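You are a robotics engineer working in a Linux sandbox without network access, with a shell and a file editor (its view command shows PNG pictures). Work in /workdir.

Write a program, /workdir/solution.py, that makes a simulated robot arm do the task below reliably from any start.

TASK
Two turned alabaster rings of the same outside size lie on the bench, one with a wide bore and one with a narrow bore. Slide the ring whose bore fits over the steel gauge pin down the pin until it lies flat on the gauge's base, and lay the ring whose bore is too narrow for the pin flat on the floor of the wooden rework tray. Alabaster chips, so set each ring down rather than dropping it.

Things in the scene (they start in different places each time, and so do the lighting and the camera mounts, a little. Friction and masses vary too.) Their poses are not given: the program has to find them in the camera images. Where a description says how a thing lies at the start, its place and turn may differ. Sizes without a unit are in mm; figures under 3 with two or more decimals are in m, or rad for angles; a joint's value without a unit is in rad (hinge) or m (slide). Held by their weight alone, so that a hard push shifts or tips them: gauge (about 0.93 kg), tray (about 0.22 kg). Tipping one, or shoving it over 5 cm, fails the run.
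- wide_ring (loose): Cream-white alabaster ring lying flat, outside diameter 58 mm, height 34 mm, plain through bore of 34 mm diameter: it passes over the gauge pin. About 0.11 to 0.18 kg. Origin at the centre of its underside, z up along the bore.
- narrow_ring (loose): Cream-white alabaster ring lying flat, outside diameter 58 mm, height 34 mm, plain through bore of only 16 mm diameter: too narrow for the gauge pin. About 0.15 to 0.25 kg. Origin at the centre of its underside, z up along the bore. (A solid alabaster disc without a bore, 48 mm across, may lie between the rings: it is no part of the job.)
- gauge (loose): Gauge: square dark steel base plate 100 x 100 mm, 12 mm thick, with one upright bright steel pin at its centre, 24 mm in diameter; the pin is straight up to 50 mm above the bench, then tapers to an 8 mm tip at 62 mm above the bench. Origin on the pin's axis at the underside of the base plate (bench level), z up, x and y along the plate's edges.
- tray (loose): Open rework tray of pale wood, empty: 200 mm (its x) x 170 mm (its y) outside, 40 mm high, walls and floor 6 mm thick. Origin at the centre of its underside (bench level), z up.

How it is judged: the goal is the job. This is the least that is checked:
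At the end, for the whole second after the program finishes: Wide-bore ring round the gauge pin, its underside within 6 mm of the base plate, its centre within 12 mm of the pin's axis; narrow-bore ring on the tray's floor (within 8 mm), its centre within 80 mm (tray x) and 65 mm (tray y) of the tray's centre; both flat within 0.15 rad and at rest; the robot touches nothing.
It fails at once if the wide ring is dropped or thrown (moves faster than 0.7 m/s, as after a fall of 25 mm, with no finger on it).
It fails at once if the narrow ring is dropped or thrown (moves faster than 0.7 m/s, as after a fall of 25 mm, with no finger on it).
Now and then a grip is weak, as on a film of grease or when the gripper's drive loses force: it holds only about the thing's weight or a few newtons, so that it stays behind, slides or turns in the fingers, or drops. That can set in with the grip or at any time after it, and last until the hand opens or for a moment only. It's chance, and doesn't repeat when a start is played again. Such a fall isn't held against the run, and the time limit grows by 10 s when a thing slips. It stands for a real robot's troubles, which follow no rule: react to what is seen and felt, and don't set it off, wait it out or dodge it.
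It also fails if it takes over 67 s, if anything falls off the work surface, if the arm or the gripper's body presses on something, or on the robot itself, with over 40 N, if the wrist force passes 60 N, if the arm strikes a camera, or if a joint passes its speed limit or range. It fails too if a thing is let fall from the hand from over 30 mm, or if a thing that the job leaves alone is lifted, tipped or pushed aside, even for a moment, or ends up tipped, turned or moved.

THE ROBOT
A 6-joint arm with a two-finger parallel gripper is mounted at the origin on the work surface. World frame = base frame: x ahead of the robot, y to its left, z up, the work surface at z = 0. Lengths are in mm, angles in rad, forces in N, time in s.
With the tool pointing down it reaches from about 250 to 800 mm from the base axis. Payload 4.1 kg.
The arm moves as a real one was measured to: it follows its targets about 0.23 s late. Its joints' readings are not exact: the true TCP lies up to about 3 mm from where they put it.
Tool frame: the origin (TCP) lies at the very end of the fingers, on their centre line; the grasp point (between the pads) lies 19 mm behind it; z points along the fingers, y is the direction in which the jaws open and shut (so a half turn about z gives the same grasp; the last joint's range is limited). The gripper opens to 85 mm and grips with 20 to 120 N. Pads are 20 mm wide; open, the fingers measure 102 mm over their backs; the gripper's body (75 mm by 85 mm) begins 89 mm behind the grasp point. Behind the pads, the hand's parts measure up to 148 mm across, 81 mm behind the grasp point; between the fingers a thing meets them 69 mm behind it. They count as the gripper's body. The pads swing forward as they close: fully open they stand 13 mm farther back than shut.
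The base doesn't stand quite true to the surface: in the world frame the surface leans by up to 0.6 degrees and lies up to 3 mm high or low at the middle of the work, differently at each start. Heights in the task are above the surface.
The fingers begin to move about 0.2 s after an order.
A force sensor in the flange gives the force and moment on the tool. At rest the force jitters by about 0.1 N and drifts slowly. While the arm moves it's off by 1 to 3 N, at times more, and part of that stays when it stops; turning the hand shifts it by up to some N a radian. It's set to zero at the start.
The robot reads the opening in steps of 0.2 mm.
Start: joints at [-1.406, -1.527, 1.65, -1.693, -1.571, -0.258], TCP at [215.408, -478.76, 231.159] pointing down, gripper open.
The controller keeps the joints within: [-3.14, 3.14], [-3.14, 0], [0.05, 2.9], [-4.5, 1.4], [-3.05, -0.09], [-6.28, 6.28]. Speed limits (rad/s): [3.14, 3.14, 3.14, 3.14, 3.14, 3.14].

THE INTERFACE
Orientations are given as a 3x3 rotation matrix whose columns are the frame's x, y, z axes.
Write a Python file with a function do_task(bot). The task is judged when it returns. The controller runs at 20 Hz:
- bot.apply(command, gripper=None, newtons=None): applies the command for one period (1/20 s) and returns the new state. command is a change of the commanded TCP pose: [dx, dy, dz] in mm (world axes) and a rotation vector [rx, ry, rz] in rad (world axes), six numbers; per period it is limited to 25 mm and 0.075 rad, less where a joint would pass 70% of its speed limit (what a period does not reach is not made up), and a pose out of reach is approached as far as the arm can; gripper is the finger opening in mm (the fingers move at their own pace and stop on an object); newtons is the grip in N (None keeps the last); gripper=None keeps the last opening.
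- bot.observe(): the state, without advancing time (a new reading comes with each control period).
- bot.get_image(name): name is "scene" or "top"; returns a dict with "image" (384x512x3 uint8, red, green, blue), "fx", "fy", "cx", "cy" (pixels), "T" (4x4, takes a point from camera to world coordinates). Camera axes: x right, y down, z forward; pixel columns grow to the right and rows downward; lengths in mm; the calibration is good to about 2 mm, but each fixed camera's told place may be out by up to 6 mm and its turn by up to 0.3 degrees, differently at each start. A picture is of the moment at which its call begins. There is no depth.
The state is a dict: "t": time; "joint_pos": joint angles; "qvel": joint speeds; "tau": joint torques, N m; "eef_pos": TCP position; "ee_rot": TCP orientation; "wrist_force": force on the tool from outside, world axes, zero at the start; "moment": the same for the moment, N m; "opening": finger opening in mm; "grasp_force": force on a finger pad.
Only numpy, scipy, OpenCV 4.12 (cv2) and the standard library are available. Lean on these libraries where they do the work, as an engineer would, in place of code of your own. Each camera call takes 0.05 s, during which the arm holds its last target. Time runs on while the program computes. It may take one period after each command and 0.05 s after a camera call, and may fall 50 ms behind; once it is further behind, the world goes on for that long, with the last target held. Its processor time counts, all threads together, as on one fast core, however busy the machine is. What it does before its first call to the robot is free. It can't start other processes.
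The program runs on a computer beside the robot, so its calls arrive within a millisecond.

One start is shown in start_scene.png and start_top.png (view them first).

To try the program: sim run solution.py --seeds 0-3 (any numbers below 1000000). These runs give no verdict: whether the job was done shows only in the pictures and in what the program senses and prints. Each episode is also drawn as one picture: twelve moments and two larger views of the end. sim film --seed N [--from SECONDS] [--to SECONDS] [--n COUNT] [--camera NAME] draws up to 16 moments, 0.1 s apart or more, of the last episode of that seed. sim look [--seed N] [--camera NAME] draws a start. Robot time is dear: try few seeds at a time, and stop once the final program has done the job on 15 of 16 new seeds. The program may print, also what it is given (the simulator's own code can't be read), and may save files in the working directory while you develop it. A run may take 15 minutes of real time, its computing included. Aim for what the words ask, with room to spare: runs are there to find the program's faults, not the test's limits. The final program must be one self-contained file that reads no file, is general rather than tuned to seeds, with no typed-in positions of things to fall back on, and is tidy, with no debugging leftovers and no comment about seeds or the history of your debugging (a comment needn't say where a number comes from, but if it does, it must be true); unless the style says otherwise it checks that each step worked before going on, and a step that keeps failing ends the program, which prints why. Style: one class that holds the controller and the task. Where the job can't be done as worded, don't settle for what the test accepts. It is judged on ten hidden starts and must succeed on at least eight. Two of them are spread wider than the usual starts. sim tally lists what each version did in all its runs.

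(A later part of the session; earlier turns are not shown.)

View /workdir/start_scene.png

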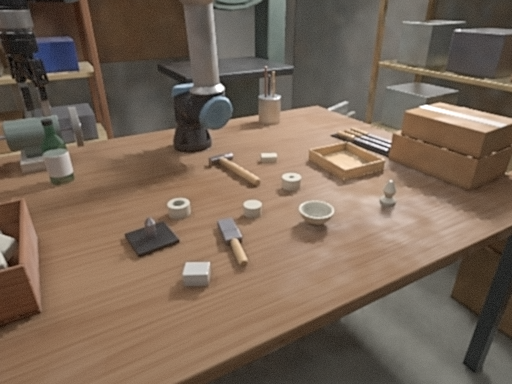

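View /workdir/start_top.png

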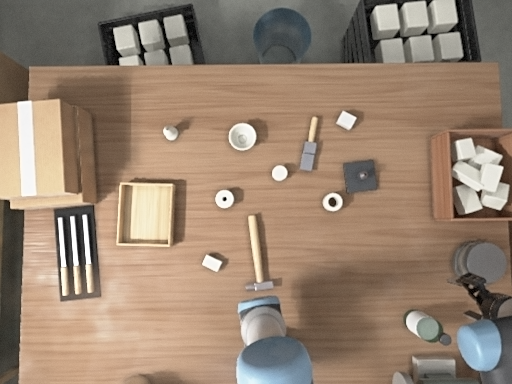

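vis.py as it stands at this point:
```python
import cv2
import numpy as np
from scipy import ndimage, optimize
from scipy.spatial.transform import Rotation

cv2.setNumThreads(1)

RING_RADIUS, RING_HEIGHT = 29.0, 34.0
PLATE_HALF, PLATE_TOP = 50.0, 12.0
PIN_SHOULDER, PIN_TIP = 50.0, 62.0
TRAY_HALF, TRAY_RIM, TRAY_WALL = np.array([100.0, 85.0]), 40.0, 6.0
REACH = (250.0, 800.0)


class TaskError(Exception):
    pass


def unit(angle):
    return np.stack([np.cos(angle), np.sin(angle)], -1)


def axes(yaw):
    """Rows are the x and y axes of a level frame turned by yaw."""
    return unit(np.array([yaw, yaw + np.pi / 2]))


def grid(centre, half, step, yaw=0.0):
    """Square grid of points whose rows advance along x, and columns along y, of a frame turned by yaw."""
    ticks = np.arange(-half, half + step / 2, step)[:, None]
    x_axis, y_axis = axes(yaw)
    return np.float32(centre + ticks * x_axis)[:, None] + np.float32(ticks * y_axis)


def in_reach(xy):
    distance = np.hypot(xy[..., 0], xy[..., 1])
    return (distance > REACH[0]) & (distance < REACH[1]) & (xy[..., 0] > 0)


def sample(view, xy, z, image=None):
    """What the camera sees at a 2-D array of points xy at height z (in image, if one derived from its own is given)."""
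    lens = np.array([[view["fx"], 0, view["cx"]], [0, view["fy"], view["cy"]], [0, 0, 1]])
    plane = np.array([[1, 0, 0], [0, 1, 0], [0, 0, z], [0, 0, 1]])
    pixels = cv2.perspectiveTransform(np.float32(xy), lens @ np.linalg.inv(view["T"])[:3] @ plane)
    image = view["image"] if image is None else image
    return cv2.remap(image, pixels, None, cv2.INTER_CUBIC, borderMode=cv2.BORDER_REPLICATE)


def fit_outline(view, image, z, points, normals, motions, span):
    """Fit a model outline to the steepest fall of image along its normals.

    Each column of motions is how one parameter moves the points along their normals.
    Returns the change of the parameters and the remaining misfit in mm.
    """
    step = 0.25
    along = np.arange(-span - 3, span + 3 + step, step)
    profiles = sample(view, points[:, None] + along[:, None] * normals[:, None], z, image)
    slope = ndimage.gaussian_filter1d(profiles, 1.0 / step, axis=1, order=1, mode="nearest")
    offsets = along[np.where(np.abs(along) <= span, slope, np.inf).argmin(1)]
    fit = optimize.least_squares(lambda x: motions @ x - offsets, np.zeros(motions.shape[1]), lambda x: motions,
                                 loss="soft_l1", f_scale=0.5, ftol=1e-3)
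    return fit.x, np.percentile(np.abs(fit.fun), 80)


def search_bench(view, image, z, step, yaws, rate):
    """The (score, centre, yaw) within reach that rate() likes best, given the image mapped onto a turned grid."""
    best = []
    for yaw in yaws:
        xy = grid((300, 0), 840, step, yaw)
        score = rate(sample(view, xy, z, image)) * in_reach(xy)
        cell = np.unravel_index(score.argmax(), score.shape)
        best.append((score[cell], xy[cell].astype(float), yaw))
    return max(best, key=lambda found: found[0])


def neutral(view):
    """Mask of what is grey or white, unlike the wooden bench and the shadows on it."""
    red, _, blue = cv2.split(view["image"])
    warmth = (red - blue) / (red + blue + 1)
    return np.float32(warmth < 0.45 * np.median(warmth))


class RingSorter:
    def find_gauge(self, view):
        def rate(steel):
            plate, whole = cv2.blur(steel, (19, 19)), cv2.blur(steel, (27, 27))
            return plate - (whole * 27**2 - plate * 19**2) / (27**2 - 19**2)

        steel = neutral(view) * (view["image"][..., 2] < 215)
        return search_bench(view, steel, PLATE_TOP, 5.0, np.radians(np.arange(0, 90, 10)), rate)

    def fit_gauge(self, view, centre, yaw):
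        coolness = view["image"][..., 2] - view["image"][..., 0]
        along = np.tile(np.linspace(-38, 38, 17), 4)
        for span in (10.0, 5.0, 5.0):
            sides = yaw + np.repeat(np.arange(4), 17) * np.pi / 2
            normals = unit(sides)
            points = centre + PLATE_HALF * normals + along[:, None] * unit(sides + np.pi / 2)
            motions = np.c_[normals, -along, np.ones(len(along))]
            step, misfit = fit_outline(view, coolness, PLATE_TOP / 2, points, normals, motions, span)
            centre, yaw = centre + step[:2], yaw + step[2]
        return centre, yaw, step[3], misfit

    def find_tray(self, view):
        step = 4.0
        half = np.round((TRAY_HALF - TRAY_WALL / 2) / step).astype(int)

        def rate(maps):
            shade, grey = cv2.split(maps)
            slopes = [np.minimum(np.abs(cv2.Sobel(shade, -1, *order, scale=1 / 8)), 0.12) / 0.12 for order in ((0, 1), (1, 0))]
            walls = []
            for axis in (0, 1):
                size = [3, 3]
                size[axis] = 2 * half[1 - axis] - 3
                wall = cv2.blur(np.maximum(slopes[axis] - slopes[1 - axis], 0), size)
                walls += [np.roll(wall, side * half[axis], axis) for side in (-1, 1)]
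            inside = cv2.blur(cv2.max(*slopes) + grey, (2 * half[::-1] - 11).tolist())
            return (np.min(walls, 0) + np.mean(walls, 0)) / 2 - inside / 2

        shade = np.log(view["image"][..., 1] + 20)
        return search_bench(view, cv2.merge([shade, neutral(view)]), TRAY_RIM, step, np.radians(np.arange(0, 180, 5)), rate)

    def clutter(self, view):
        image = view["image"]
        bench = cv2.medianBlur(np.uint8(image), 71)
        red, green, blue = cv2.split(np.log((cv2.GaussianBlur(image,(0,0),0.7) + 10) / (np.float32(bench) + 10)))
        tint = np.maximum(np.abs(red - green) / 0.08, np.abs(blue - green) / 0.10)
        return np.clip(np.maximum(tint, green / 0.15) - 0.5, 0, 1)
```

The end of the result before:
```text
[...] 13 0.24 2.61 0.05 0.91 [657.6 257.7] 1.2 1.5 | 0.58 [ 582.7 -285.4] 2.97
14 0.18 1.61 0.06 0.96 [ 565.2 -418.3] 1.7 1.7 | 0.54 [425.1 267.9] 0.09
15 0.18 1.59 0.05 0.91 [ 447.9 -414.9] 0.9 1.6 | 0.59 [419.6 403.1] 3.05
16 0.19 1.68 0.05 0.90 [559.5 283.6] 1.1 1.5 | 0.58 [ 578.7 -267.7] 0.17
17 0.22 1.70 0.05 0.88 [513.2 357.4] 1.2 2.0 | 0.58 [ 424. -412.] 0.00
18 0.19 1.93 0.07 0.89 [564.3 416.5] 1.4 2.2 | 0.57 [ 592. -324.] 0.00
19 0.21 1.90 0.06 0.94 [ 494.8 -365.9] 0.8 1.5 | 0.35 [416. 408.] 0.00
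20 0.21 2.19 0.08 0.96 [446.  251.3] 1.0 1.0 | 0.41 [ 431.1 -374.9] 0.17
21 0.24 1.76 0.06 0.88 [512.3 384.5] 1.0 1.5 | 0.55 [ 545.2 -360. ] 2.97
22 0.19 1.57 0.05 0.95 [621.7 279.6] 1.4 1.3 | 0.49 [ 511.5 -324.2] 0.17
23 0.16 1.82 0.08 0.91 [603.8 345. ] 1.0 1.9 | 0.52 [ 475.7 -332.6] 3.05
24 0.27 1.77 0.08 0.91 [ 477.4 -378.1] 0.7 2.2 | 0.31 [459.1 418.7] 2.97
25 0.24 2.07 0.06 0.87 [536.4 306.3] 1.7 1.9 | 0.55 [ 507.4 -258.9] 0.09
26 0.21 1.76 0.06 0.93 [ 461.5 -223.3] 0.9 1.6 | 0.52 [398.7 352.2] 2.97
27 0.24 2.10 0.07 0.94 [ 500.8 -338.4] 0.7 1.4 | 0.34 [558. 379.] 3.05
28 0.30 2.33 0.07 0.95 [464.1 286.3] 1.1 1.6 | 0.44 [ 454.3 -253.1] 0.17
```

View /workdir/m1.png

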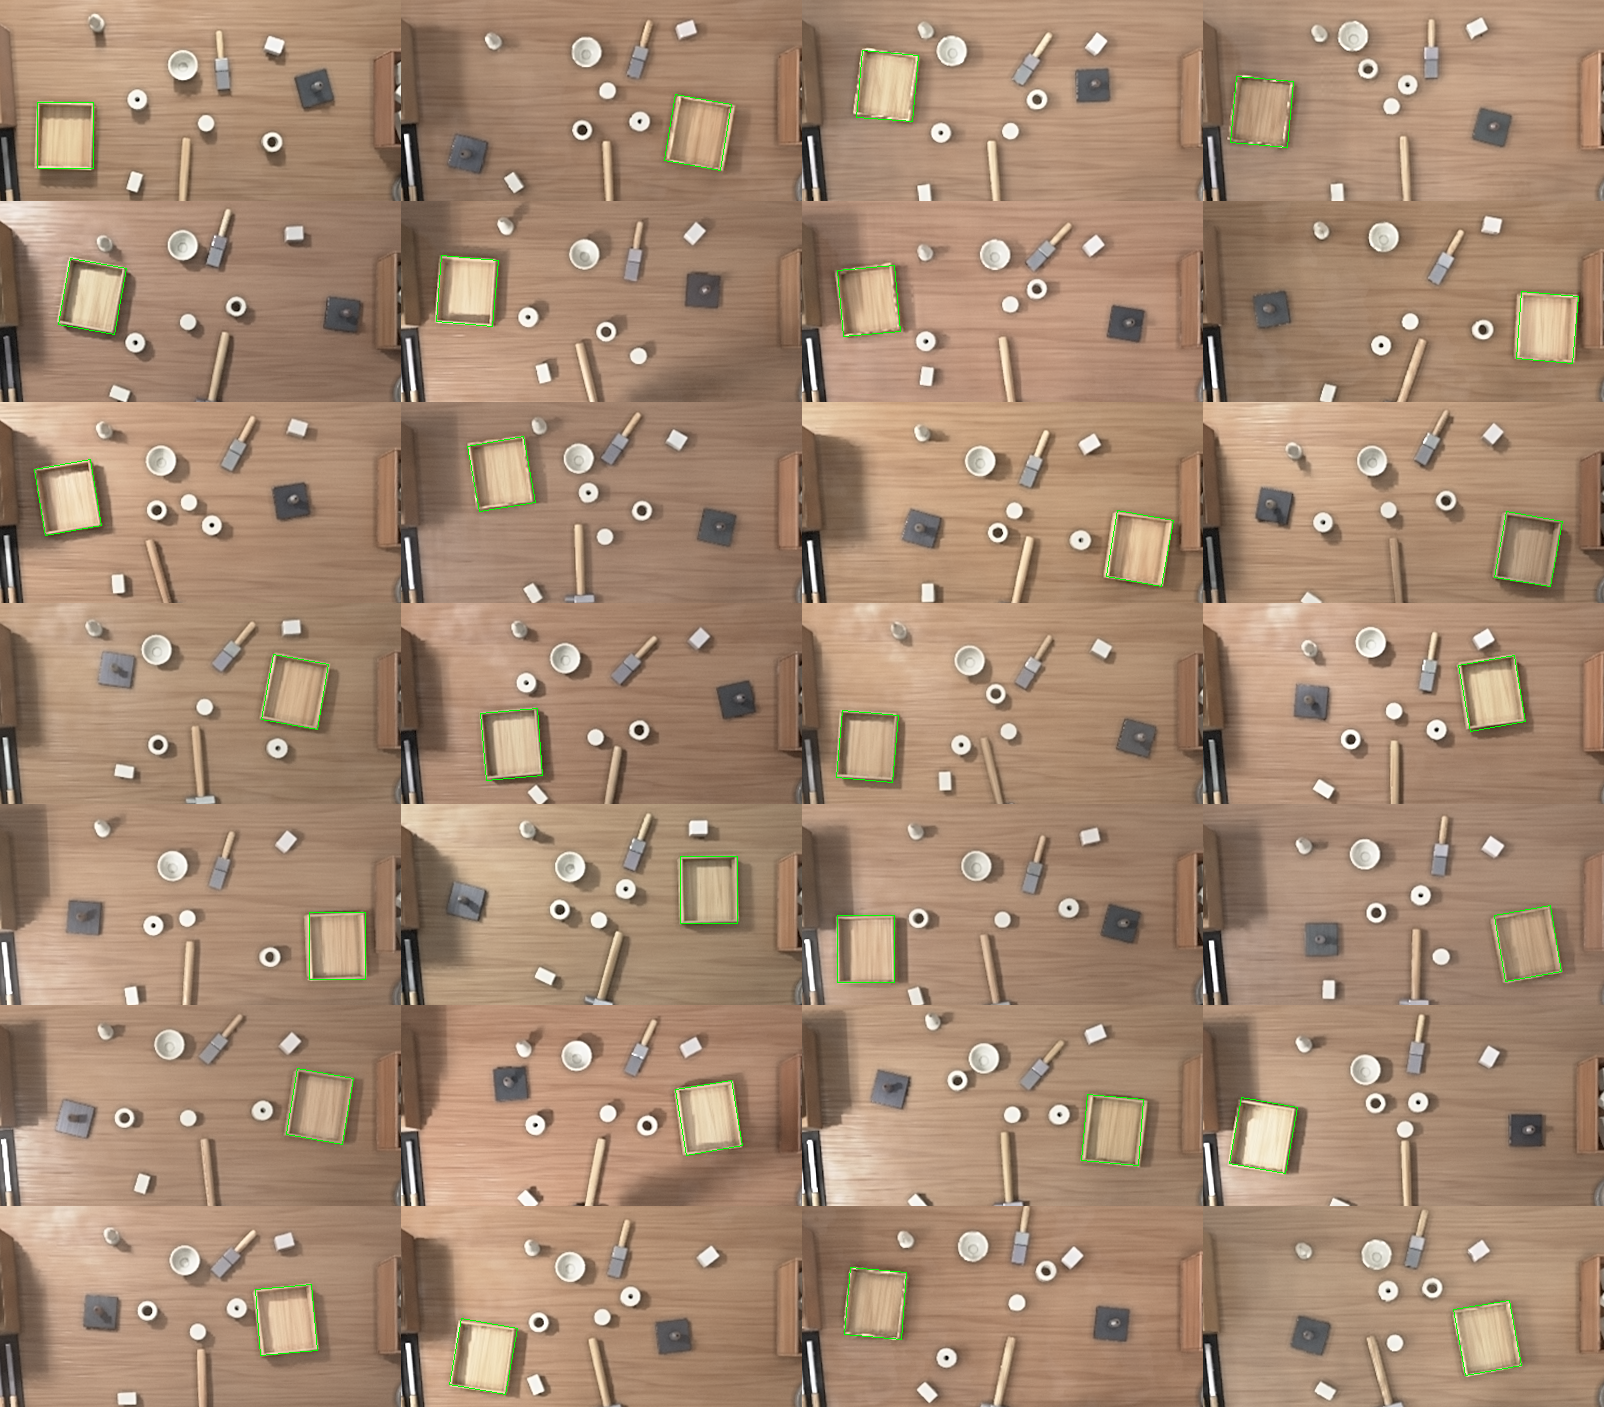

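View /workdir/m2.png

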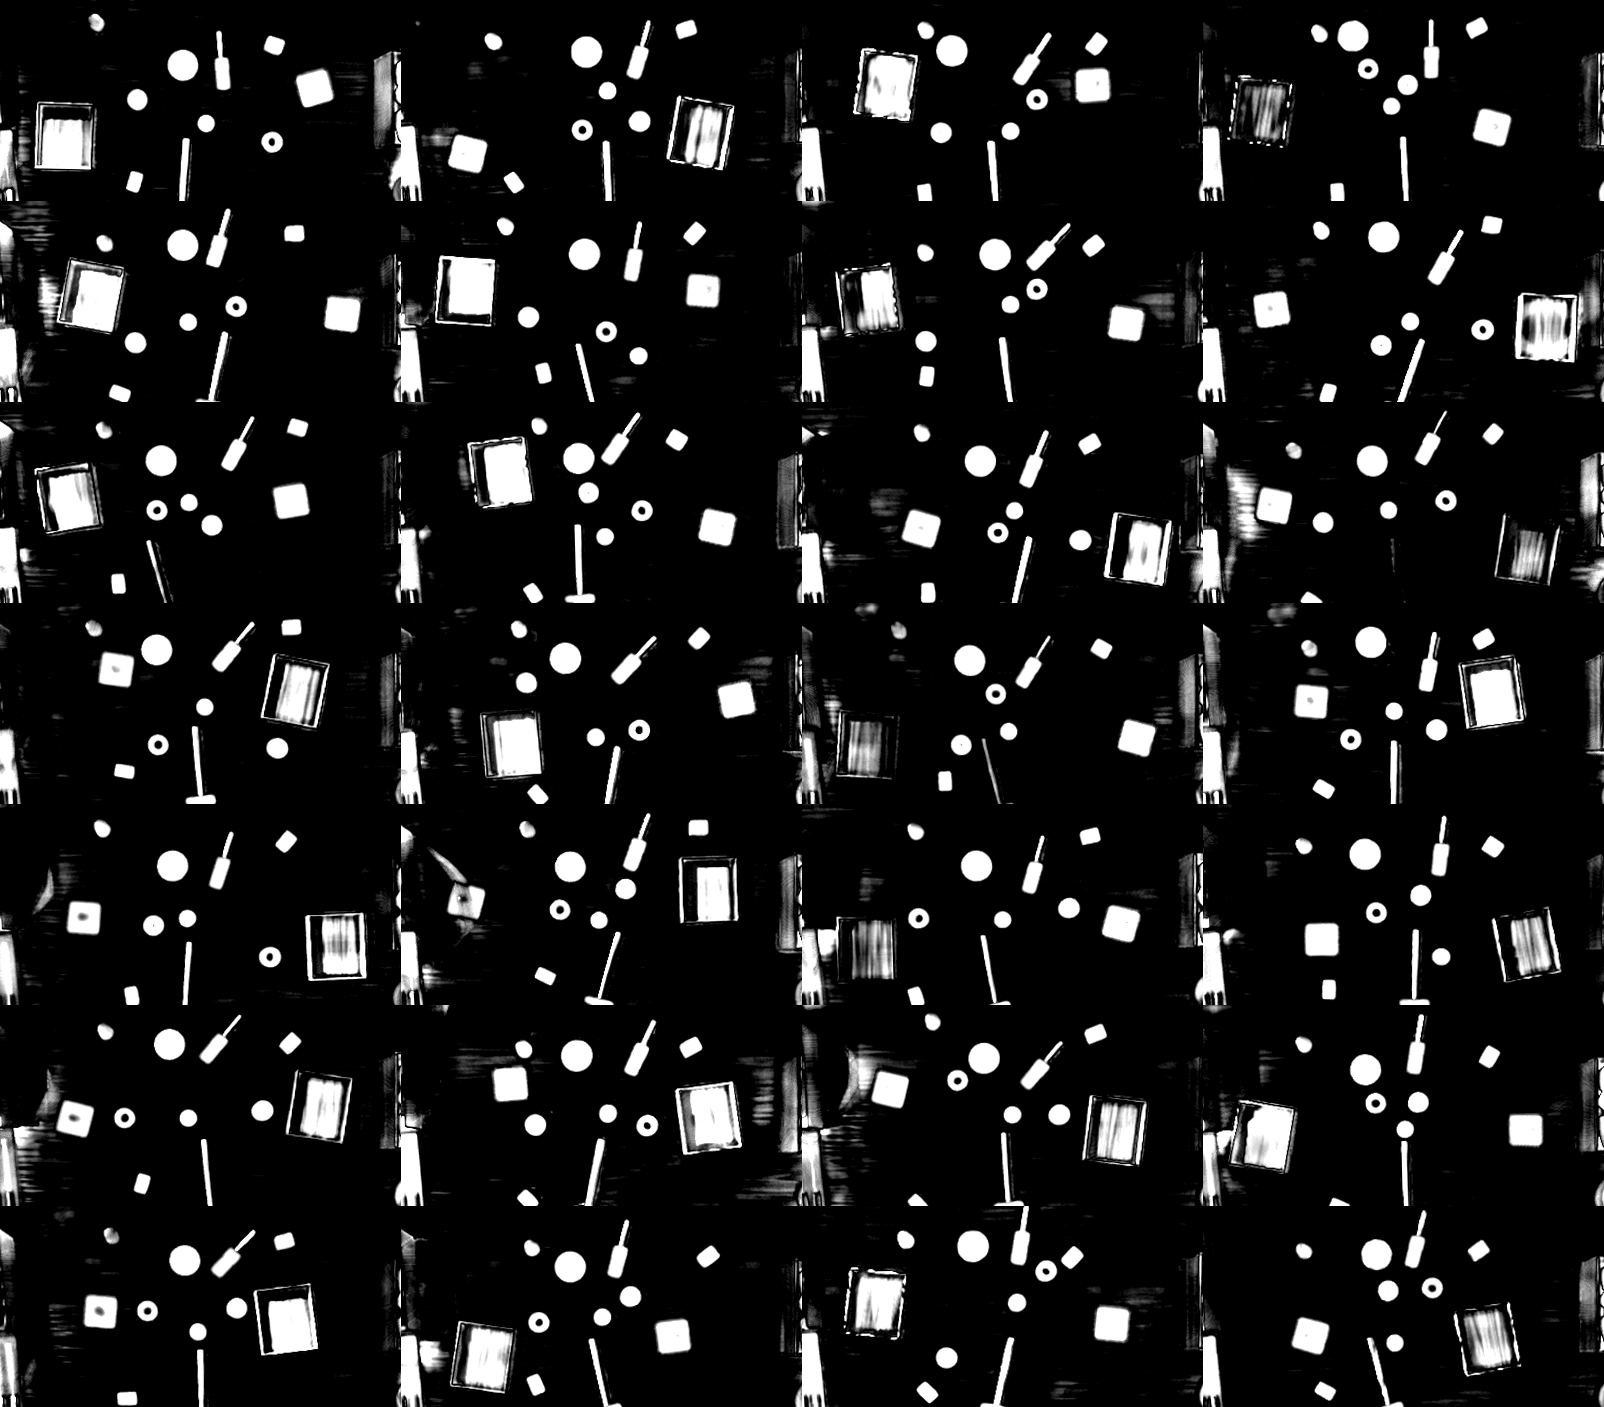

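```bash
cd /workdir; python3 - <<'E'
s=open('vis.py').read()
s=s[:s.index('class RingSorter')]
s+='''
class X:
    def __init__(self,bot):
        self.bot=bot; self.state=bot.observe(); self.log=[]; self.tag=''; self.pics=[]
        self.pos=np.array(self.state['eef_pos']); R=self.state['ee_rot']; self.yaw=np.arctan2(R[1,0],R[0,0])
    def step(self,pos=None,yaw=None,**k):
        pos=self.pos if pos is None else np.array(pos,float); yaw=self.yaw if yaw is None else yaw
        self.state=self.bot.apply([*(pos-self.pos),0,0,yaw-self.yaw],**k); self.pos,self.yaw=pos,yaw
        self.log.append(dict(self.state,cmd=pos,yaw=yaw,tag=self.tag))
    def wait(self,n):
        for _ in range(n): self.step()
    def move(self,p,yaw=None,v=350):
        p=np.array(p,float); yaw=self.yaw if yaw is None else yaw; p0,y0=self.pos,self.yaw
        d=np.linalg.norm(p-p0); n=int(20*max(1.5*d/v,1.5*abs(yaw-y0)/1.2,(6*d/1500)**.5))+1
        for s in np.arange(1,n+1)/n:
            s=s*s*(3-2*s); self.step(p0+s*(p-p0),y0+s*(yaw-y0))
        self.wait(10)
    def look(self):
        self.pics.append((self.tag,self.bot.get_image('top'),self.bot.get_image('scene')))
        v=self.pics[-1][1]; return dict(v,image=np.float32(v['image']))
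    def down(self,zmin,v,thr):
        f0=self.state['wrist_force'][2]
        while self.pos[2]>zmin:
            self.step(self.pos-[0,0,v/20])
            if self.state['wrist_force'][2]-f0>thr:
                self.step([*self.pos[:2],self.state['eef_pos'][2]]); break
        self.wait(12)
def ring(view,c,z):
    rays = unit(np.linspace(0, 2 * np.pi, 48, endpoint=False))
    for span in (16,7.0, 3.0):
        step, misfit = fit_outline(view, view['image'][...,2].copy(), z, c + RING_RADIUS * rays, rays, np.c_[rays, np.ones(len(rays))], span)
        c = c + step[:2]
    return c
def do_task(bot):
    import pickle
    x=X(bot); v=x.look()
    N,W,G,T=map(np.array,([554,190.4],[425.5,-217.1],[591.8,-352.6],[444.,404]))
    try:
        x.tag='toN'; x.move([*N,200],0); x.move([*N,60]); x.tag='downN'; x.move([*N,8],v=80)
        x.tag='close'; x.step(gripper=0,newtons=40); x.wait(20)
        x.tag='lift'; x.move([*N,100]); x.tag='carry'; x.move([*T,100],np.pi/2); x.move([*T,28]); x.tag='set'; x.down(0,15,4)
        x.tag='open'; x.step(gripper=85); x.wait(15); x.tag='up'; x.move([*T,150]); x.tag='look'; x.move([300,0,200],0)
        v=x.look(); s=ring(v,T,40); d=T-s; print('seen-placed',s-T)
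        x.tag='toW'; x.move([*W,100]); x.move([*W,60]); x.tag='downW'; x.move([*W,8],v=80)
        x.tag='close'; x.step(gripper=0,newtons=40); x.wait(20)
        x.tag='lift'; x.move([*W,100]); x.tag='carry'; x.move([*G,100]); x.move([*G,80]); x.look(); x.tag='pin'; x.down(5,15,4)
        x.look()
        x.tag='open'; x.step(gripper=85); x.wait(15); x.tag='up'; x.move([*G,150]); x.tag='look'; x.move([300,0,200],0); x.look()
    finally:
        pickle.dump((x.log,x.pics),open('data/exp.pkl','wb'))
'''
open('exp.py','w').write(s)
E
sim run exp.py --seeds 1
cat > pl.py <<'E'
import pickle,numpy as np,sys
np.set_printoptions(precision=1,suppress=True,linewidth=200)
L,P=pickle.load(open(sys.argv[1],'rb'))
for k,l in enumerate(L):
    if l['tag'] in sys.argv[2:] : print('%.2f'%l['t'],l['tag'],l['cmd'],l['eef_pos'],l['wrist_force'],'%.1f %.1f'%(l['opening'],l['grasp_force']),l['moment']*1000)
E
python3 pl.py data/exp.pkl downN close set pin open | cut -c1-150
```

```text
seed 1: ran (36.05 s)
  peaks (forces smoothed over 0.04 s; joint_speed as a share of its limit): {'wrist_N': 26.39, 'joint_speed': 0.29}
  printed:
    seen-placed [7.06454875 5.96355169]
seed 1 drawn, picture: /workdir/pics/film_29_1.png
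1 run
5.15 downN [554.  190.4  59.6] [554.  190.4  60.4] [1.6 4.1 0.8] 85.5 0.0 [ 10.8 -24.5  74.9]
5.20 downN [554.  190.4  58.5] [554.  190.4  60.2] [1.6 4.3 0.6] 85.5 0.0 [  5.4 -31.4  72.8]
5.25 downN [554.  190.4  56.8] [554.  190.4  60. ] [1.5 4.4 0.5] 85.5 0.0 [  7.3 -24.8  83.8]
5.30 downN [554.  190.4  54.6] [554.  190.4  59.6] [1.5 4.  0.8] 85.5 0.0 [ 10.1 -18.5  80.2]
5.35 downN [554.  190.4  51.9] [554.1 190.4  58.9] [1.5 3.7 0.7] 85.5 0.0 [  0.2 -16.9  63.9]
5.40 downN [554.  190.4  48.8] [554.1 190.4  57.7] [1.5 3.6 0.8] 85.5 0.0 [  7.5 -26.5  68.7]
5.45 downN [554.  190.4  45.3] [554.1 190.4  56.2] [1.3 3.6 0.5] 85.5 0.0 [  2.8 -20.3  63.7]
5.50 downN [554.  190.4  41.7] [554.1 190.4  54.1] [1.4 3.6 0.4] 85.5 0.0 [  8.1 -13.9  69.2]
5.55 downN [554.  190.4  37.9] [554.1 190.4  51.7] [1.9 3.9 0.5] 85.5 0.0 [  9.3 -12.6  69.1]
5.60 downN [554.  190.4  34. ] [554.1 190.4  48.9] [0.7 4.6 0.1] 85.5 0.0 [ 12.1 -17.3  70.1]
5.65 downN [554.  190.4  30.1] [554.1 190.4  45.8] [ 1.6  4.1 -0.4] 85.5 0.0 [13.9 -0.4 70.3]
5.70 downN [554.  190.4  26.3] [554.1 190.4  42.5] [1.2 3.6 0.2] 85.5 0.0 [  9.6 -18.3  65. ]
5.75 downN [554.  190.4  22.7] [554.1 190.4  39. ] [1.8 4.5 0.2] 85.5 0.0 [  3.4 -13.9  65.5]
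5.80 downN [554.  190.4  19.2] [554.1 190.4  35.4] [ 1.7  3.8 -0. ] 85.5 0.0 [  9.9 -11.8  68.5]
5.85 downN [554.  190.4  16.1] [554.1 190.4  31.7] [1.3 3.7 0.1] 85.5 0.0 [  7.1 -10.6  59.3]
5.90 downN [554.  190.4  13.4] [554.1 190.4  28.2] [1.  4.5 0.1] 85.5 0.0 [  8.1 -15.9  73.5]
5.95 downN [554.  190.4  11.2] [554.1 190.4  24.7] [ 0.8  4.2 -0.3] 85.5 0.0 [ 10.4 -13.1  69.3]
6.00 downN [554.  190.4   9.5] [554.1 190.4  21.4] [0.7 3.3 0.4] 85.5 0.0 [  8.5 -14.5  71. ]
6.05 downN [554.  190.4   8.4] [554.  190.4  18.4] [2.  3.7 0.5] 85.5 0.0 [  9.7 -21.6  68.4]
6.10 downN [554.  190.4   8. ] [554.1 190.4  15.8] [ 1.3  4.3 -0.1] 85.5 0.0 [ 8.8 -4.7 66.9]
6.15 downN [554.  190.4   8. ] [554.  190.4  13.6] [ 1.3  4.2 -0.1] 85.5 0.0 [  7.5 -15.1  66. ]
6.20 downN [554.  190.4   8. ] [554.  190.4  11.8] [0.9 4.5 0.1] 85.5 0.0 [  8.8 -14.7  71.7]
6.25 downN [554.  190.4   8. ] [554.  190.4  10.6] [1.2 4.4 0.4] 85.5 0.0 [ 11.5 -14.2  69.6]
6.30 downN [554.  190.4   8. ] [554.  190.4   9.7] [ 1.1  4.2 -0.2] 85.5 0.0 [  7.1 -13.3  70.4]
6.35 downN [554.  190.4   8. ] [554.  190.4   9.1] [ 0.9  3.9 -0.2] 85.5 0.0 [ 12.2 -15.3  68.4]
6.40 downN [554.  190.4   8. ] [554.  190.4   8.8] [0.9 4.1 0.4] 85.5 0.0 [ 7.  -8.4 68.8]
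6.45 downN [554.  190.4   8. ] [554.  190.4   8.5] [1.2 4.1 0.1] 85.5 0.0 [  3.8 -15.1  71. ]
6.50 downN [554.  190.4   8. ] [554.  190.4   8.3] [1.5 3.9 0.2] 85.5 0.0 [ 11.3 -16.2  75.3]
6.55 downN [554.  190.4   8. ] [554.  190.4   8.2] [1.7 4.2 0.2] 85.5 0.0 [  8.5 -12.3  74.7]
6.60 downN [554.  190.4   8. ] [554.  190.4   8.1] [1.8 4.2 0.1] 85.5 0.0 [  9.4 -17.7  78.9]
6.65 close [554.  190.4   8. ] [554.  190.4   8.1] [1.6 4.2 0.2] 85.5 0.0 [  8.  -15.   73.3]
6.70 close [554.  190.4   8. ] [554.  190.4   8.1] [1.6 4.1 0.3] 85.5 0.0 [  7.9 -22.1  73.6]
6.75 close [554.  190.4   8. ] [554.  190.4   8. ] [1.7 4.2 0.3] 85.5 0.0 [ 11.8 -12.8  74.9]
6.80 close [554.  190.4   8. ] [554.  190.4   8. ] [1.6 4.2 0.1] 85.5 0.0 [  7.9 -22.5  67.2]
6.85 close [554.  190.4   8. ] [554.  190.4   8. ] [1.7 4.2 0.1] 79.4 0.0 [  9.8 -29.1  77.4]
6.90 close [554.  190.4   8. ] [554.  190.3   8.1] [1.3 3.7 1.1] 72.0 0.7 [-319.3   52.3   80.9]
6.95 close [554.  190.4   8. ] [554.1 190.3   8.1] [1.9 3.  0.7] 64.5 0.3 [-301.3  -44.8   71.9]
7.00 close [554.  190.4   8. ] [554.1 190.3   8.1] [1.9 2.8 0.8] 56.9 0.3 [-331.6  -31.8   71.6]
7.05 close [554.  190.4   8. ] [554.5 190.5   8.6] [1.  3.7 4. ] 54.2 44.3 [ 32.  237.1  71.4]
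7.10 close [554.  190.4   8. ] [554.5 190.5   8.6] [1.1 3.7 7. ] 54.2 44.6 [  9.4 164.2  67.1]
7.15 close [554.  190.4   8. ] [554.5 190.5   8.6] [1.1 3.8 7.2] 54.2 44.6 [  7.8 154.8  73.6]
7.20 close [554.  190.4   8. ] [554.5 190.5   8.6] [1.  3.7 7.1] 54.2 44.6 [  4.2 156.9  71. ]
7.25 close [554.  190.4   8. ] [554.4 190.5   8.5] [1.7 4.1 4.9] 54.2 44.5 [  18.3 -117.7   63.4]
7.30 close [554.  190.4   8. ] [554.2 190.4   8.3] [ 1.4  4.2 -0.3] 55.9 13.3 [126.2 -86.3  70.9]
7.35 close [554.  190.4   8. ] [554.1 190.4   8.2] [1.5 4.2 1.3] 55.9 13.4 [  86.5 -103.    85.9]
7.40 close [554.  190.4   8. ] [554.1 190.4   8.1] [1.7 4.3 1.5] 55.9 13.4 [ 89.4 -80.9  78.6]
7.45 close [554.  190.4   8. ] [554.1 190.4   8.1] [1.7 4.3 1.5] 55.9 13.4 [ 79.  -79.4  85.1]
7.50 close [554.  190.4   8. ] [554.1 190.5   8.1] [1.5 4.4 1.6] 55.9 13.4 [ 78.9 -80.8  81.1]
7.55 close [554.  190.4   8. ] [554.1 190.5   8.1] [1.4 4.4 1.7] 55.7 15.8 [108.5 -49.6  76.2]
7.60 close [554.  190.4   8. ] [554.1 190.5   8.1] [1.4 4.4 1.8] 55.7 16.3 [ 89.6 -34.7  77.4]
7.65 close [554.  190.4   8. ] [554.1 190.5   8.1] [1.4 4.3 1.7] 55.7 16.4 [ 88.6 -45.1  81. ]
12.40 set [444.  404.   27.2] [444.  404.   28.3] [-2.9  6.4  0.6] 0.0 0.0 [32.8 10.3 76.4]
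12.45 set [444.  404.   26.5] [444.  404.   28.2] [-3.   6.5  0.9] 0.0 0.0 [31.2  9.8 78.1]
12.50 set [444.  404.   25.8] [444.  404.   27.9] [-3.   6.8  0.9] 0.0 0.0 [37.2  7.4 82.3]
12.55 set [444. 404.  25.] [444.  404.   27.6] [-2.8  6.7  1. ] 0.0 0.0 [38.4  2.5 76.2]
12.60 set [444.  404.   24.2] [444.  404.   27.1] [-3.1  6.9  1. ] 0.0 0.0 [35.1  6.6 83.9]
12.65 set [444.  404.   23.5] [444.  404.   26.5] [-3.   7.2  1. ] 0.0 0.0 [42.8  5.4 80.9]
12.70 set [444.  404.   22.8] [444.  404.   25.9] [-3.2  7.   1.1] 0.0 0.0 [36.4  8.7 82.9]
12.75 set [444. 404.  22.] [444.  404.   25.2] [-3.5  6.6  0.7] 0.0 0.0 [35.   9.1 85.8]
12.80 set [444.  404.   21.2] [444.  404.   24.5] [-3.1  6.8  0.3] 0.0 0.0 [36.2  4.8 84.3]
12.85 set [444.  404.   20.5] [444.  404.   23.8] [-2.5  7.   0.4] 0.0 0.0 [27.9  7.3 75.1]
12.90 set [444.  404.   19.8] [444.  404.   23.1] [-2.2  7.   0.2] 0.0 0.0 [24.1  9.4 79. ]
12.95 set [444. 404.  19.] [444.  404.   22.3] [-2.7  6.8  0.7] 0.0 0.0 [23.5  8.4 73.7]
13.00 set [444.  404.   18.2] [444.  404.   21.6] [-2.6  5.9  0.6] 0.0 0.0 [22.5  8.6 69. ]
13.05 set [444.  404.   17.5] [444.  404.   20.8] [-3.   6.7  0.7] 0.0 0.0 [27.7  4.  73.9]
13.10 set [444.  404.   16.8] [444.  404.   20.1] [-2.9  6.8  0.3] 0.0 0.0 [22.5  4.6 76.2]
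13.15 set [444. 404.  16.] [444.  404.   19.4] [-3.1  6.6  0.6] 0.0 0.0 [28.7  3.6 81. ]
13.20 set [444.  404.   15.2] [444.  404.   18.6] [-3.3  6.5  0.7] 0.0 0.0 [27.6  5.9 84. ]
13.25 set [444.  404.   14.5] [444.  404.   17.9] [-2.4  7.2  0.6] 0.0 0.0 [30.5  6.2 77.7]
13.30 set [444.  404.   13.8] [444.  404.   17.1] [-2.7  7.2  0.6] 0.0 0.0 [27.8  2.  81.9]
13.35 set [444. 404.  13.] [444.  404.   16.4] [-2.4  6.8  0.5] 0.0 0.0 [30.  -0.1 70.5]
13.40 set [444.  404.   12.2] [444.  404.   15.6] [-2.7  6.3  0.6] 0.0 0.0 [28.6  1.2 73.6]
13.45 set [444.  404.   11.5] [444.  404.   14.9] [-2.7  6.5  0.7] 0.0 0.0 [33.2  1.3 79.7]
13.50 set [444.  404.   10.8] [444.  404.   14.1] [-2.9  7.   0.8] 0.0 0.0 [42.8  2.7 78. ]
13.55 set [444. 404.  10.] [444.  404.   13.4] [-2.5  7.   0.4] 0.0 0.0 [19.6  6.1 70.8]
13.60 set [444.  404.    9.2] [444.  404.   12.6] [-2.7  6.5  0.3] 0.0 0.0 [22.4  5.  74.8]
13.65 set [444.  404.    8.5] [444.  404.   11.9] [-2.4  6.7  0. ] 0.0 0.0 [21.5  7.5 76.4]
13.70 set [444.  404.    7.8] [444.  404.   11.1] [-2.8  6.8 -0.2] 0.0 0.0 [23.6 12.1 78.7]
13.75 set [444. 404.   7.] [444.  404.   10.4] [-2.6  6.9  0.2] 0.0 0.0 [27.   6.4 81.2]
13.80 set [444.  404.    6.2] [444.  404.    9.6] [-2.3  6.6 -0.2] 0.0 0.0 [15.8 -0.5 72.4]
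13.85 set [444.  404.    5.5] [444.  404.    8.9] [-2.7  7.2 -0.3] 0.0 0.0 [26.2 10.1 77.8]
13.90 set [444.  404.    4.8] [444.  404.    8.1] [-3.   7.1 -0.1] 0.0 0.0 [20.   2.2 82. ]
13.95 set [444. 404.   4.] [444.  404.    7.4] [-3.1  6.9 -0. ] 0.0 0.0 [24.4  6.1 83.2]
14.00 set [444.  404.    3.2] [444.  404.    6.6] [-2.7  6.7  0.3] 0.0 0.0 [29.7  0.1 75.4]
14.05 set [444.  404.    2.5] [444.  404.    5.9] [-2.7  6.6  1. ] 0.0 0.3 [13.2 24.1 77.7]
14.10 set [444.  404.    1.8] [444.3 404.1   5.6] [-7.7  3.8 17.5] -0.0 8.4 [-921.4 1463.7   83.8]
14.15 set [444.  404.    5.6] [444.6 404.3   5.5] [-9.2  2.2 26.5] -0.0 13.0 [-1373.1  2085.7    82.4]
14.20 set [444.  404.    5.6] [444.8 404.4   5.5] [-9.   2.6 26.1] -0.0 12.9 [-1311.   2042.8    80.1]
14.25 set [444.  404.    5.6] [444.7 404.4   5.6] [-6.5  4.4 18.2] 0.0 8.8 [-729.8 1223.    76.9]
14.30 set [444.  404.    5.6] [444.6 404.4   5.6] [-4.3  6.1 11.6] 0.0 5.6 [-203.7  488.3   75.5]
14.35 set [444.  404.    5.6] [444.6 404.4   5.7] [-2.4  7.4  7.2] 0.0 3.4 [224.8 -92.6  76.9]
14.40 set [444.  404.    5.6] [444.5 404.4   5.7] [-1.6  8.3  4.4] -0.0 2.1 [ 471.6 -410.2   86.3]
14.45 set [444.  404.    5.6] [444.5 404.3   5.8] [-2.1  7.9  3.5] -0.0 1.7 [ 344.5 -359.2   84.5]
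14.50 set [444.  404.    5.6] [444.4 404.3   5.8] [-2.   7.9  2.6] -0.0 1.4 [ 284.4 -324.8   82.2]
14.55 set [444.  404.    5.6] [444.4 404.2   5.8] [-1.9  7.7  2.4] -0.0 1.2 [ 252.3 -311.7   85.9]
14.60 set [444.  404.    5.6] [444.3 404.2   5.8] [-1.8  7.7  2.1] -0.0 1.1 [ 235.3 -294.8   78.9]
14.65 set [444.  404.    5.6] [444.3 404.2   5.8] [-1.9  7.4  2.1] -0.0 1.0 [ 220.6 -291.4   86.9]
14.70 set [444.  404.    5.6] [444.3 404.2   5.8] [-1.7  7.7  1.9] -0.0 0.9 [ 213.1 -281.5   80.8]
14.75 set [444.  404.    5.6] [444.3 404.1   5.8] [-1.8  7.4  1.8] -0.0 0.9 [ 209.4 -279.2   79. ]
14.80 open [444.  404.    5.6] [444.2 404.1   5.8] [-2.   7.6  1.6] -0.0 0.8 [ 212.5 -276.1   78.2]
14.85 open [444.  404.    5.6] [444.2 404.1   5.8] [-2.   7.6  1.8] -0.0 0.8 [ 207.3 -272.5   79.8]
14.90 open [444.  404.    5.6] [444.2 404.1   5.8] [-1.9  7.7  1.6] -0.0 0.8 [ 197.8 -267.    83.7]
14.95 open [444.  404.    5.6] [444.2 404.1   5.8] [-1.9  7.5  1.7] -0.0 0.8 [ 198.6 -267.2   78. ]
15.00 open [444.  404.    5.6] [444.5 404.1   6. ] [-0.2  6.3  5. ] 5.9 2.4 [  -8.9 -607.9   77.7]
15.05 open [444.  404.    5.6] [444.6 404.2   6.1] [-0.8  6.5  4.2] 13.4 2.0 [ -13.8 -543.1   82.7]
15.10 open [444.  404.    5.6] [444.4 404.1   6. ] [-1.5  5.7  2.1] 21.0 0.8 [   4.1 -347.4   78.7]
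15.15 open [444.  404.    5.6] [444.2 404.    5.8] [-3.1  6.1  0. ] 28.4 0.0 [24.4 27.9 78.6]
15.20 open [444.  404.    5.6] [444.  404.    5.6] [-2.7  6.3 -0. ] 35.9 0.0 [20.2 13.6 74.7]
15.25 open [444.  404.    5.6] [444.  404.    5.6] [-2.8  6.6 -0.1] 43.5 0.0 [18.2  6.2 72.6]
15.30 open [444.  404.    5.6] [444.  404.    5.6] [-3.   6.5 -0.1] 50.8 0.0 [19.  12.1 76.9]
15.35 open [444.  404.    5.6] [444.  404.    5.6] [-2.7  6.5  0.2] 58.4 0.0 [18.9 13.7 74.3]
15.40 open [444.  404.    5.6] [444.  404.    5.6] [-2.7  6.5  0.1] 65.9 0.0 [16.7 15.6 74.9]
15.45 open [444.  404.    5.6] [444.  404.    5.6] [-2.8  6.2  0.2] 73.5 0.0 [15.6 12.1 74.7]
15.50 open [444.  404.    5.6] [444.  404.    5.6] [-2.8  6.3  0.1] 80.9 0.0 [14.2 15.3 77.3]
15.55 open [444.  404.    5.6] [444.  404.    5.6] [-2.7  6.4 -0.1] 84.8 0.0 [22.8  6.  72.5]
23.65 close [ 425.5 -217.1    8. ] [ 425.5 -217.1    8.1] [1.5 4.1 0.3] 85.0 0.0 [16.8 -8.8 75.6]
23.70 close [ 425.5 -217.1    8. ] [ 425.5 -217.1    8.1] [1.7 4.3 0.2] 85.0 0.0 [12.9 -6.8 75.3]
23.75 close [ 425.5 -217.1    8. ] [ 425.5 -217.1    8. ] [1.7 4.2 0.3] 85.0 0.0 [ 14.2 -10.4  69. ]
23.80 close [ 425.5 -217.1    8. ] [ 425.5 -217.1    8. ] [1.7 4.2 0.3] 85.0 0.0 [15.6 -7.6 76. ]
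23.85 close [ 425.5 -217.1    8. ] [ 425.5 -217.1    8. ] [1.9 3.9 0.2] 79.0 0.0 [  3.8 -21.   77.7]
23.90 close [ 425.5 -217.1    8. ] [ 425.5 -217.2    8.1] [1.7 2.7 0.9] 71.6 0.2 [-252.7  -37.6   69.2]
23.95 close [ 425.5 -217.1    8. ] [ 425.5 -217.2    8.1] [1.7 3.6 0.5] 64.0 0.2 [-197.5  -23.3   74.9]
24.00 close [ 425.5 -217.1    8. ] [ 425.5 -217.2    8.1] [1.2 3.  0.7] 56.7 0.4 [-284.1   55.7   81.6]
24.05 close [ 425.5 -217.1    8. ] [ 425.9 -217.4    8.5] [0.2 4.6 7.6] 54.4 42.3 [321.2 298.3  82.4]
24.10 close [ 425.5 -217.1    8. ] [ 425.9 -217.4    8.5] [0.3 4.3 9.2] 54.4 42.5 [376.8 269.7  86.2]
24.15 close [ 425.5 -217.1    8. ] [ 425.9 -217.4    8.5] [0.5 4.4 9. ] 54.4 42.5 [373.3 262.6  89.3]
24.20 close [ 425.5 -217.1    8. ] [ 425.9 -217.4    8.5] [0.5 4.5 9.1] 54.4 42.5 [372.4 259.9  83.9]
24.25 close [ 425.5 -217.1    8. ] [ 425.9 -217.4    8.5] [0.5 4.5 9.1] 54.4 42.5 [377.  258.6  86.9]
24.30 close [ 425.5 -217.1    8. ] [ 425.9 -217.4    8.5] [0.6 4.4 9.3] 54.4 42.5 [372.5 261.8  92.5]
24.35 close [ 425.5 -217.1    8. ] [ 425.9 -217.4    8.5] [0.4 4.4 9.4] 54.4 42.5 [372.8 257.7  85.3]
24.40 close [ 425.5 -217.1    8. ] [ 425.9 -217.4    8.5] [0.6 4.5 9. ] 54.4 42.5 [377.2 259.8  92.2]
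24.45 close [ 425.5 -217.1    8. ] [ 425.9 -217.4    8.5] [0.4 4.5 9.2] 54.4 42.5 [376.6 260.3  87.2]
24.50 close [ 425.5 -217.1    8. ] [ 425.9 -217.4    8.5] [0.4 4.6 9. ] 54.4 42.5 [375.6 261.7  81.9]
24.55 close [ 425.5 -217.1    8. ] [ 425.9 -217.4    8.5] [0.6 4.5 8.9] 54.4 42.5 [375.5 255.9  80.8]
24.60 close [ 425.5 -217.1    8. ] [ 425.9 -217.4    8.5] [0.4 4.5 9. ] 54.4 42.5 [376.1 264.4  93.3]
24.65 close [ 425.5 -217.1    8. ] [ 425.9 -217.4    8.5] [0.4 4.6 9.1] 54.4 42.5 [376.8 261.1  85.8]
28.20 pin [ 591.8 -352.6   79.2] [ 591.7 -352.5   79.9] [ 1.9  4.2 -1.4] 54.4 42.4 [ 15.2 -11.7  73.2]
28.25 pin [ 591.8 -352.6   78.5] [ 591.7 -352.5   79.8] [ 1.8  4.  -1.4] 54.4 42.4 [12.2 -5.8 75.6]
28.30 pin [ 591.8 -352.6   77.8] [ 591.7 -352.5   79.6] [ 2.   4.1 -1.4] 54.4 42.4 [12.  -9.7 77.9]
28.35 pin [ 591.8 -352.6   77. ] [ 591.7 -352.5   79.3] [ 2.1  3.8 -1.2] 54.4 42.4 [  6.9 -13.4  69.1]
28.40 pin [ 591.8 -352.6   76.2] [ 591.7 -352.5   78.8] [ 2.1  3.6 -1.4] 54.4 42.4 [ 8.9 -8.8 68.7]
28.45 pin [ 591.8 -352.6   75.5] [ 591.7 -352.5   78.3] [ 1.6  3.6 -1.2] 54.4 42.4 [ 8.4 -9.7 65. ]
28.50 pin [ 591.8 -352.6   74.8] [ 591.7 -352.5   77.7] [ 1.9  3.8 -1.1] 54.4 42.4 [11.3 -8.5 59. ]
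28.55 pin [ 591.8 -352.6   74. ] [ 591.7 -352.5   77. ] [ 1.4  3.6 -1.4] 54.4 42.4 [ 8.7 -3.9 63.1]
28.60 pin [ 591.8 -352.6   73.2] [ 591.7 -352.5   76.3] [ 1.9  3.6 -1.3] 54.4 42.4 [13.3 -6.9 70.6]
28.65 pin [ 591.8 -352.6   72.5] [ 591.7 -352.5   75.6] [ 1.3  3.7 -1.3] 54.4 42.4 [10.5 -5.2 69.8]
28.70 pin [ 591.8 -352.6   71.8] [ 591.7 -352.5   74.9] [ 1.6  3.9 -1.9] 54.4 42.4 [ 8.7  1.3 70.9]
28.75 pin [ 591.8 -352.6   71. ] [ 591.7 -352.5   74.1] [ 1.5  3.8 -1.4] 54.4 42.4 [14.2 -4.1 64.1]
28.80 pin [ 591.8 -352.6   70.2] [ 591.7 -352.5   73.4] [ 1.7  3.9 -1.1] 54.4 42.4 [13.8 -9.9 69.2]
28.85 pin [ 591.8 -352.6   69.5] [ 591.7 -352.5   72.7] [ 1.5  4.  -1.5] 54.4 42.4 [13.3 -5.1 73.9]
28.90 pin [ 591.8 -352.6   68.8] [ 591.7 -352.5   71.9] [ 1.8  4.4 -1.5] 54.4 42.4 [ 7.8 -3.  81. ]
28.95 pin [ 591.8 -352.6   68. ] [ 591.7 -352.5   71.2] [ 1.7  4.3 -1.7] 54.4 42.4 [16.6  0.3 77.7]
29.00 pin [ 591.8 -352.6   67.2] [ 591.7 -352.5   70.4] [ 2.   4.4 -1. ] 54.4 42.4 [  9.5 -16.1  79.7]
29.05 pin [ 591.8 -352.6   66.5] [ 591.7 -352.5   69.7] [ 2.1  4.3 -1.5] 54.4 42.4 [17.2 -8.1 78.7]
29.10 pin [ 591.8 -352.6   65.8] [ 591.7 -352.5   68.9] [ 1.9  4.4 -1.7] 54.4 42.4 [14.1 -7.1 75. ]
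29.15 pin [ 591.8 -352.6   65. ] [ 591.7 -352.5   68.2] [ 2.   4.4 -1.6] 54.4 42.4 [14.1 -8.6 77.1]
29.20 pin [ 591.8 -352.6   64.2] [ 591.7 -352.5   67.4] [ 1.7  4.  -1.3] 54.4 42.4 [11.7 -3.2 71.2]
29.25 pin [ 591.8 -352.6   63.5] [ 591.7 -352.5   66.7] [ 1.3  4.2 -1.5] 54.4 42.4 [12.2 -5.7 74.9]
29.30 pin [ 591.8 -352.6   62.8] [ 591.7 -352.5   65.9] [ 1.   3.9 -1.1] 54.4 42.4 [-54.8 -14.1  76.2]
29.35 pin [ 591.8 -352.6   62. ] [ 591.8 -352.6   65.3] [1.4 2.5 0. ] 54.4 42.5 [-386.8  -93.    63.3]
29.40 pin [ 591.8 -352.6   61.2] [ 591.8 -352.8   64.7] [1.6 2.1 0.8] 54.4 42.6 [-687.3 -156.7   65.7]
29.45 pin [ 591.8 -352.6   60.5] [ 591.9 -353.    64.1] [2.2 0.8 2.2] 54.4 42.7 [-1000.3  -233.4    54.9]
29.50 pin [ 591.8 -352.6   59.8] [ 592.  -353.2   63.5] [2.3 0.7 3. ] 54.4 42.8 [-1159.5  -296.6    66.9]
29.55 pin [ 591.8 -352.6   63.5] [ 592.  -353.2   62.8] [2.7 1.1 2.5] 54.4 42.8 [-1018.   -291.3    68.2]
29.60 pin [ 591.8 -352.6   63.5] [ 591.9 -353.1   62.3] [2.7 1.3 1.6] 54.4 42.8 [-896.3 -286.3   68.5]
29.65 pin [ 591.8 -352.6   63.5] [ 591.9 -353.    62.2] [2.4 1.4 0. ] 54.4 42.6 [-797.2 -292.4   67.1]
29.70 pin [ 591.8 -352.6   63.5] [ 591.8 -352.9   62.4] [ 2.2  2.  -0.7] 54.4 42.5 [-633.7 -184.4   71.4]
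29.75 pin [ 591.8 -352.6   63.5] [ 591.8 -352.9   62.7] [ 1.9  2.2 -0.7] 54.4 42.5 [-472.4 -128.6   65.1]
29.80 pin [ 591.8 -352.6   63.5] [ 591.8 -352.8   62.9] [ 1.7  2.5 -1.2] 54.4 42.5 [-356.1  -92.8   62.4]
29.85 pin [ 591.8 -352.6   63.5] [ 591.8 -352.7   63.1] [ 1.9  2.8 -1.2] 54.4 42.5 [-294.1  -82.4   70.7]
29.90 pin [ 591.8 -352.6   63.5] [ 591.8 -352.7   63.2] [ 1.8  3.  -1.4] 54.4 42.5 [-259.6  -71.9   67.2]
29.95 pin [ 591.8 -352.6   63.5] [ 591.8 -352.7   63.3] [ 1.9  3.1 -1.4] 54.4 42.5 [-253.   -74.4   65.8]
30.00 pin [ 591.8 -352.6   63.5] [ 591.7 -352.7   63.3] [ 1.8  3.1 -1.4] 54.4 42.5 [-228.   -70.2   70.3]
30.05 pin [ 591.8 -352.6   63.5] [ 591.7 -352.7   63.3] [ 1.5  2.9 -1.1] 54.4 42.5 [-215.7  -60.4   64.1]
30.10 pin [ 591.8 -352.6   63.5] [ 591.7 -352.6   63.4] [ 1.4  3.1 -1.2] 54.4 42.5 [-216.9  -62.    62.4]
30.15 pin [ 591.8 -352.6   63.5] [ 591.7 -352.6   63.4] [ 1.4  3.1 -1.1] 54.4 42.5 [-214.1  -66.5   64.7]
30.30 open [ 591.8 -352.6   63.5] [ 591.7 -352.6   63.4] [ 1.6  3.2 -1.2] 54.4 42.5 [-201.4  -57.3   64.3]
30.35 open [ 591.8 -352.6   63.5] [ 591.7 -352.6   63.4] [ 1.6  3.2 -1.2] 54.4 42.5 [-202.2  -64.    67.4]
30.40 open [ 591.8 -352.6   63.5] [ 591.7 -352.6   63.4] [ 1.6  3.4 -1.4] 54.4 42.5 [-193.7  -62.6   71.8]
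30.45 open [ 591.8 -352.6   63.5] [ 591.7 -352.6   63.4] [ 1.6  3.3 -1.4] 54.4 42.5 [-196.6  -59.3   70.4]
30.50 open [ 591.8 -352.6   63.5] [ 591.7 -352.6   63.4] [1.4 4.1 0.2] 60.3 0.0 [26.9 -6.  72. ]
30.55 open [ 591.8 -352.6   63.5] [ 591.8 -352.6   63.5] [1.4 4.1 0.3] 67.8 0.0 [20.3  3.6 63.7]
30.60 open [ 591.8 -352.6   63.5] [ 591.8 -352.6   63.5] [1.5 4.2 0.1] 75.2 0.0 [23.5 -1.  68.7]
30.65 open [ 591.8 -352.6   63.5] [ 591.8 -352.6   63.5] [1.5 4.1 0.4] 82.7 0.0 [19.2  1.2 70.4]
30.70 open [ 591.8 -352.6   63.5] [ 591.8 -352.6   63.5] [ 1.5  4.2 -0.1] 84.8 0.0 [14.8 -6.3 76.4]
30.75 open [ 591.8 -352.6   63.5] [ 591.8 -352.6   63.5] [ 1.3  4.1 -0. ] 85.0 0.0 [16.7 -9.4 73.6]
30.80 open [ 591.8 -352.6   63.5] [ 591.8 -352.6   63.5] [ 1.4  4.1 -0. ] 85.0 0.0 [12.4 -5.8 71.8]
30.85 open [ 591.8 -352.6   63.5] [ 591.8 -352.6   63.5] [ 1.3  4.  -0. ] 85.0 0.0 [13.  -6.2 75.3]
30.90 open [ 591.8 -352.6   63.5] [ 591.8 -352.6   63.5] [ 1.3  4.  -0.1] 85.0 0.0 [14.9 -4.4 66.6]
30.95 open [ 591.8 -352.6   63.5] [ 591.8 -352.6   63.5] [ 1.4  4.1 -0.1] 85.0 0.0 [14.8 -9.7 69.6]
31.00 open [ 591.8 -352.6   63.5] [ 591.8 -352.6   63.5] [ 1.5  4.1 -0.1] 85.0 0.0 [13.5 -5.3 73.7]
31.05 open [ 591.8 -352.6   63.5] [ 591.8 -352.6   63.5] [ 1.3  4.1 -0.2] 85.0 0.0 [17.9 -7.6 71.4]
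```

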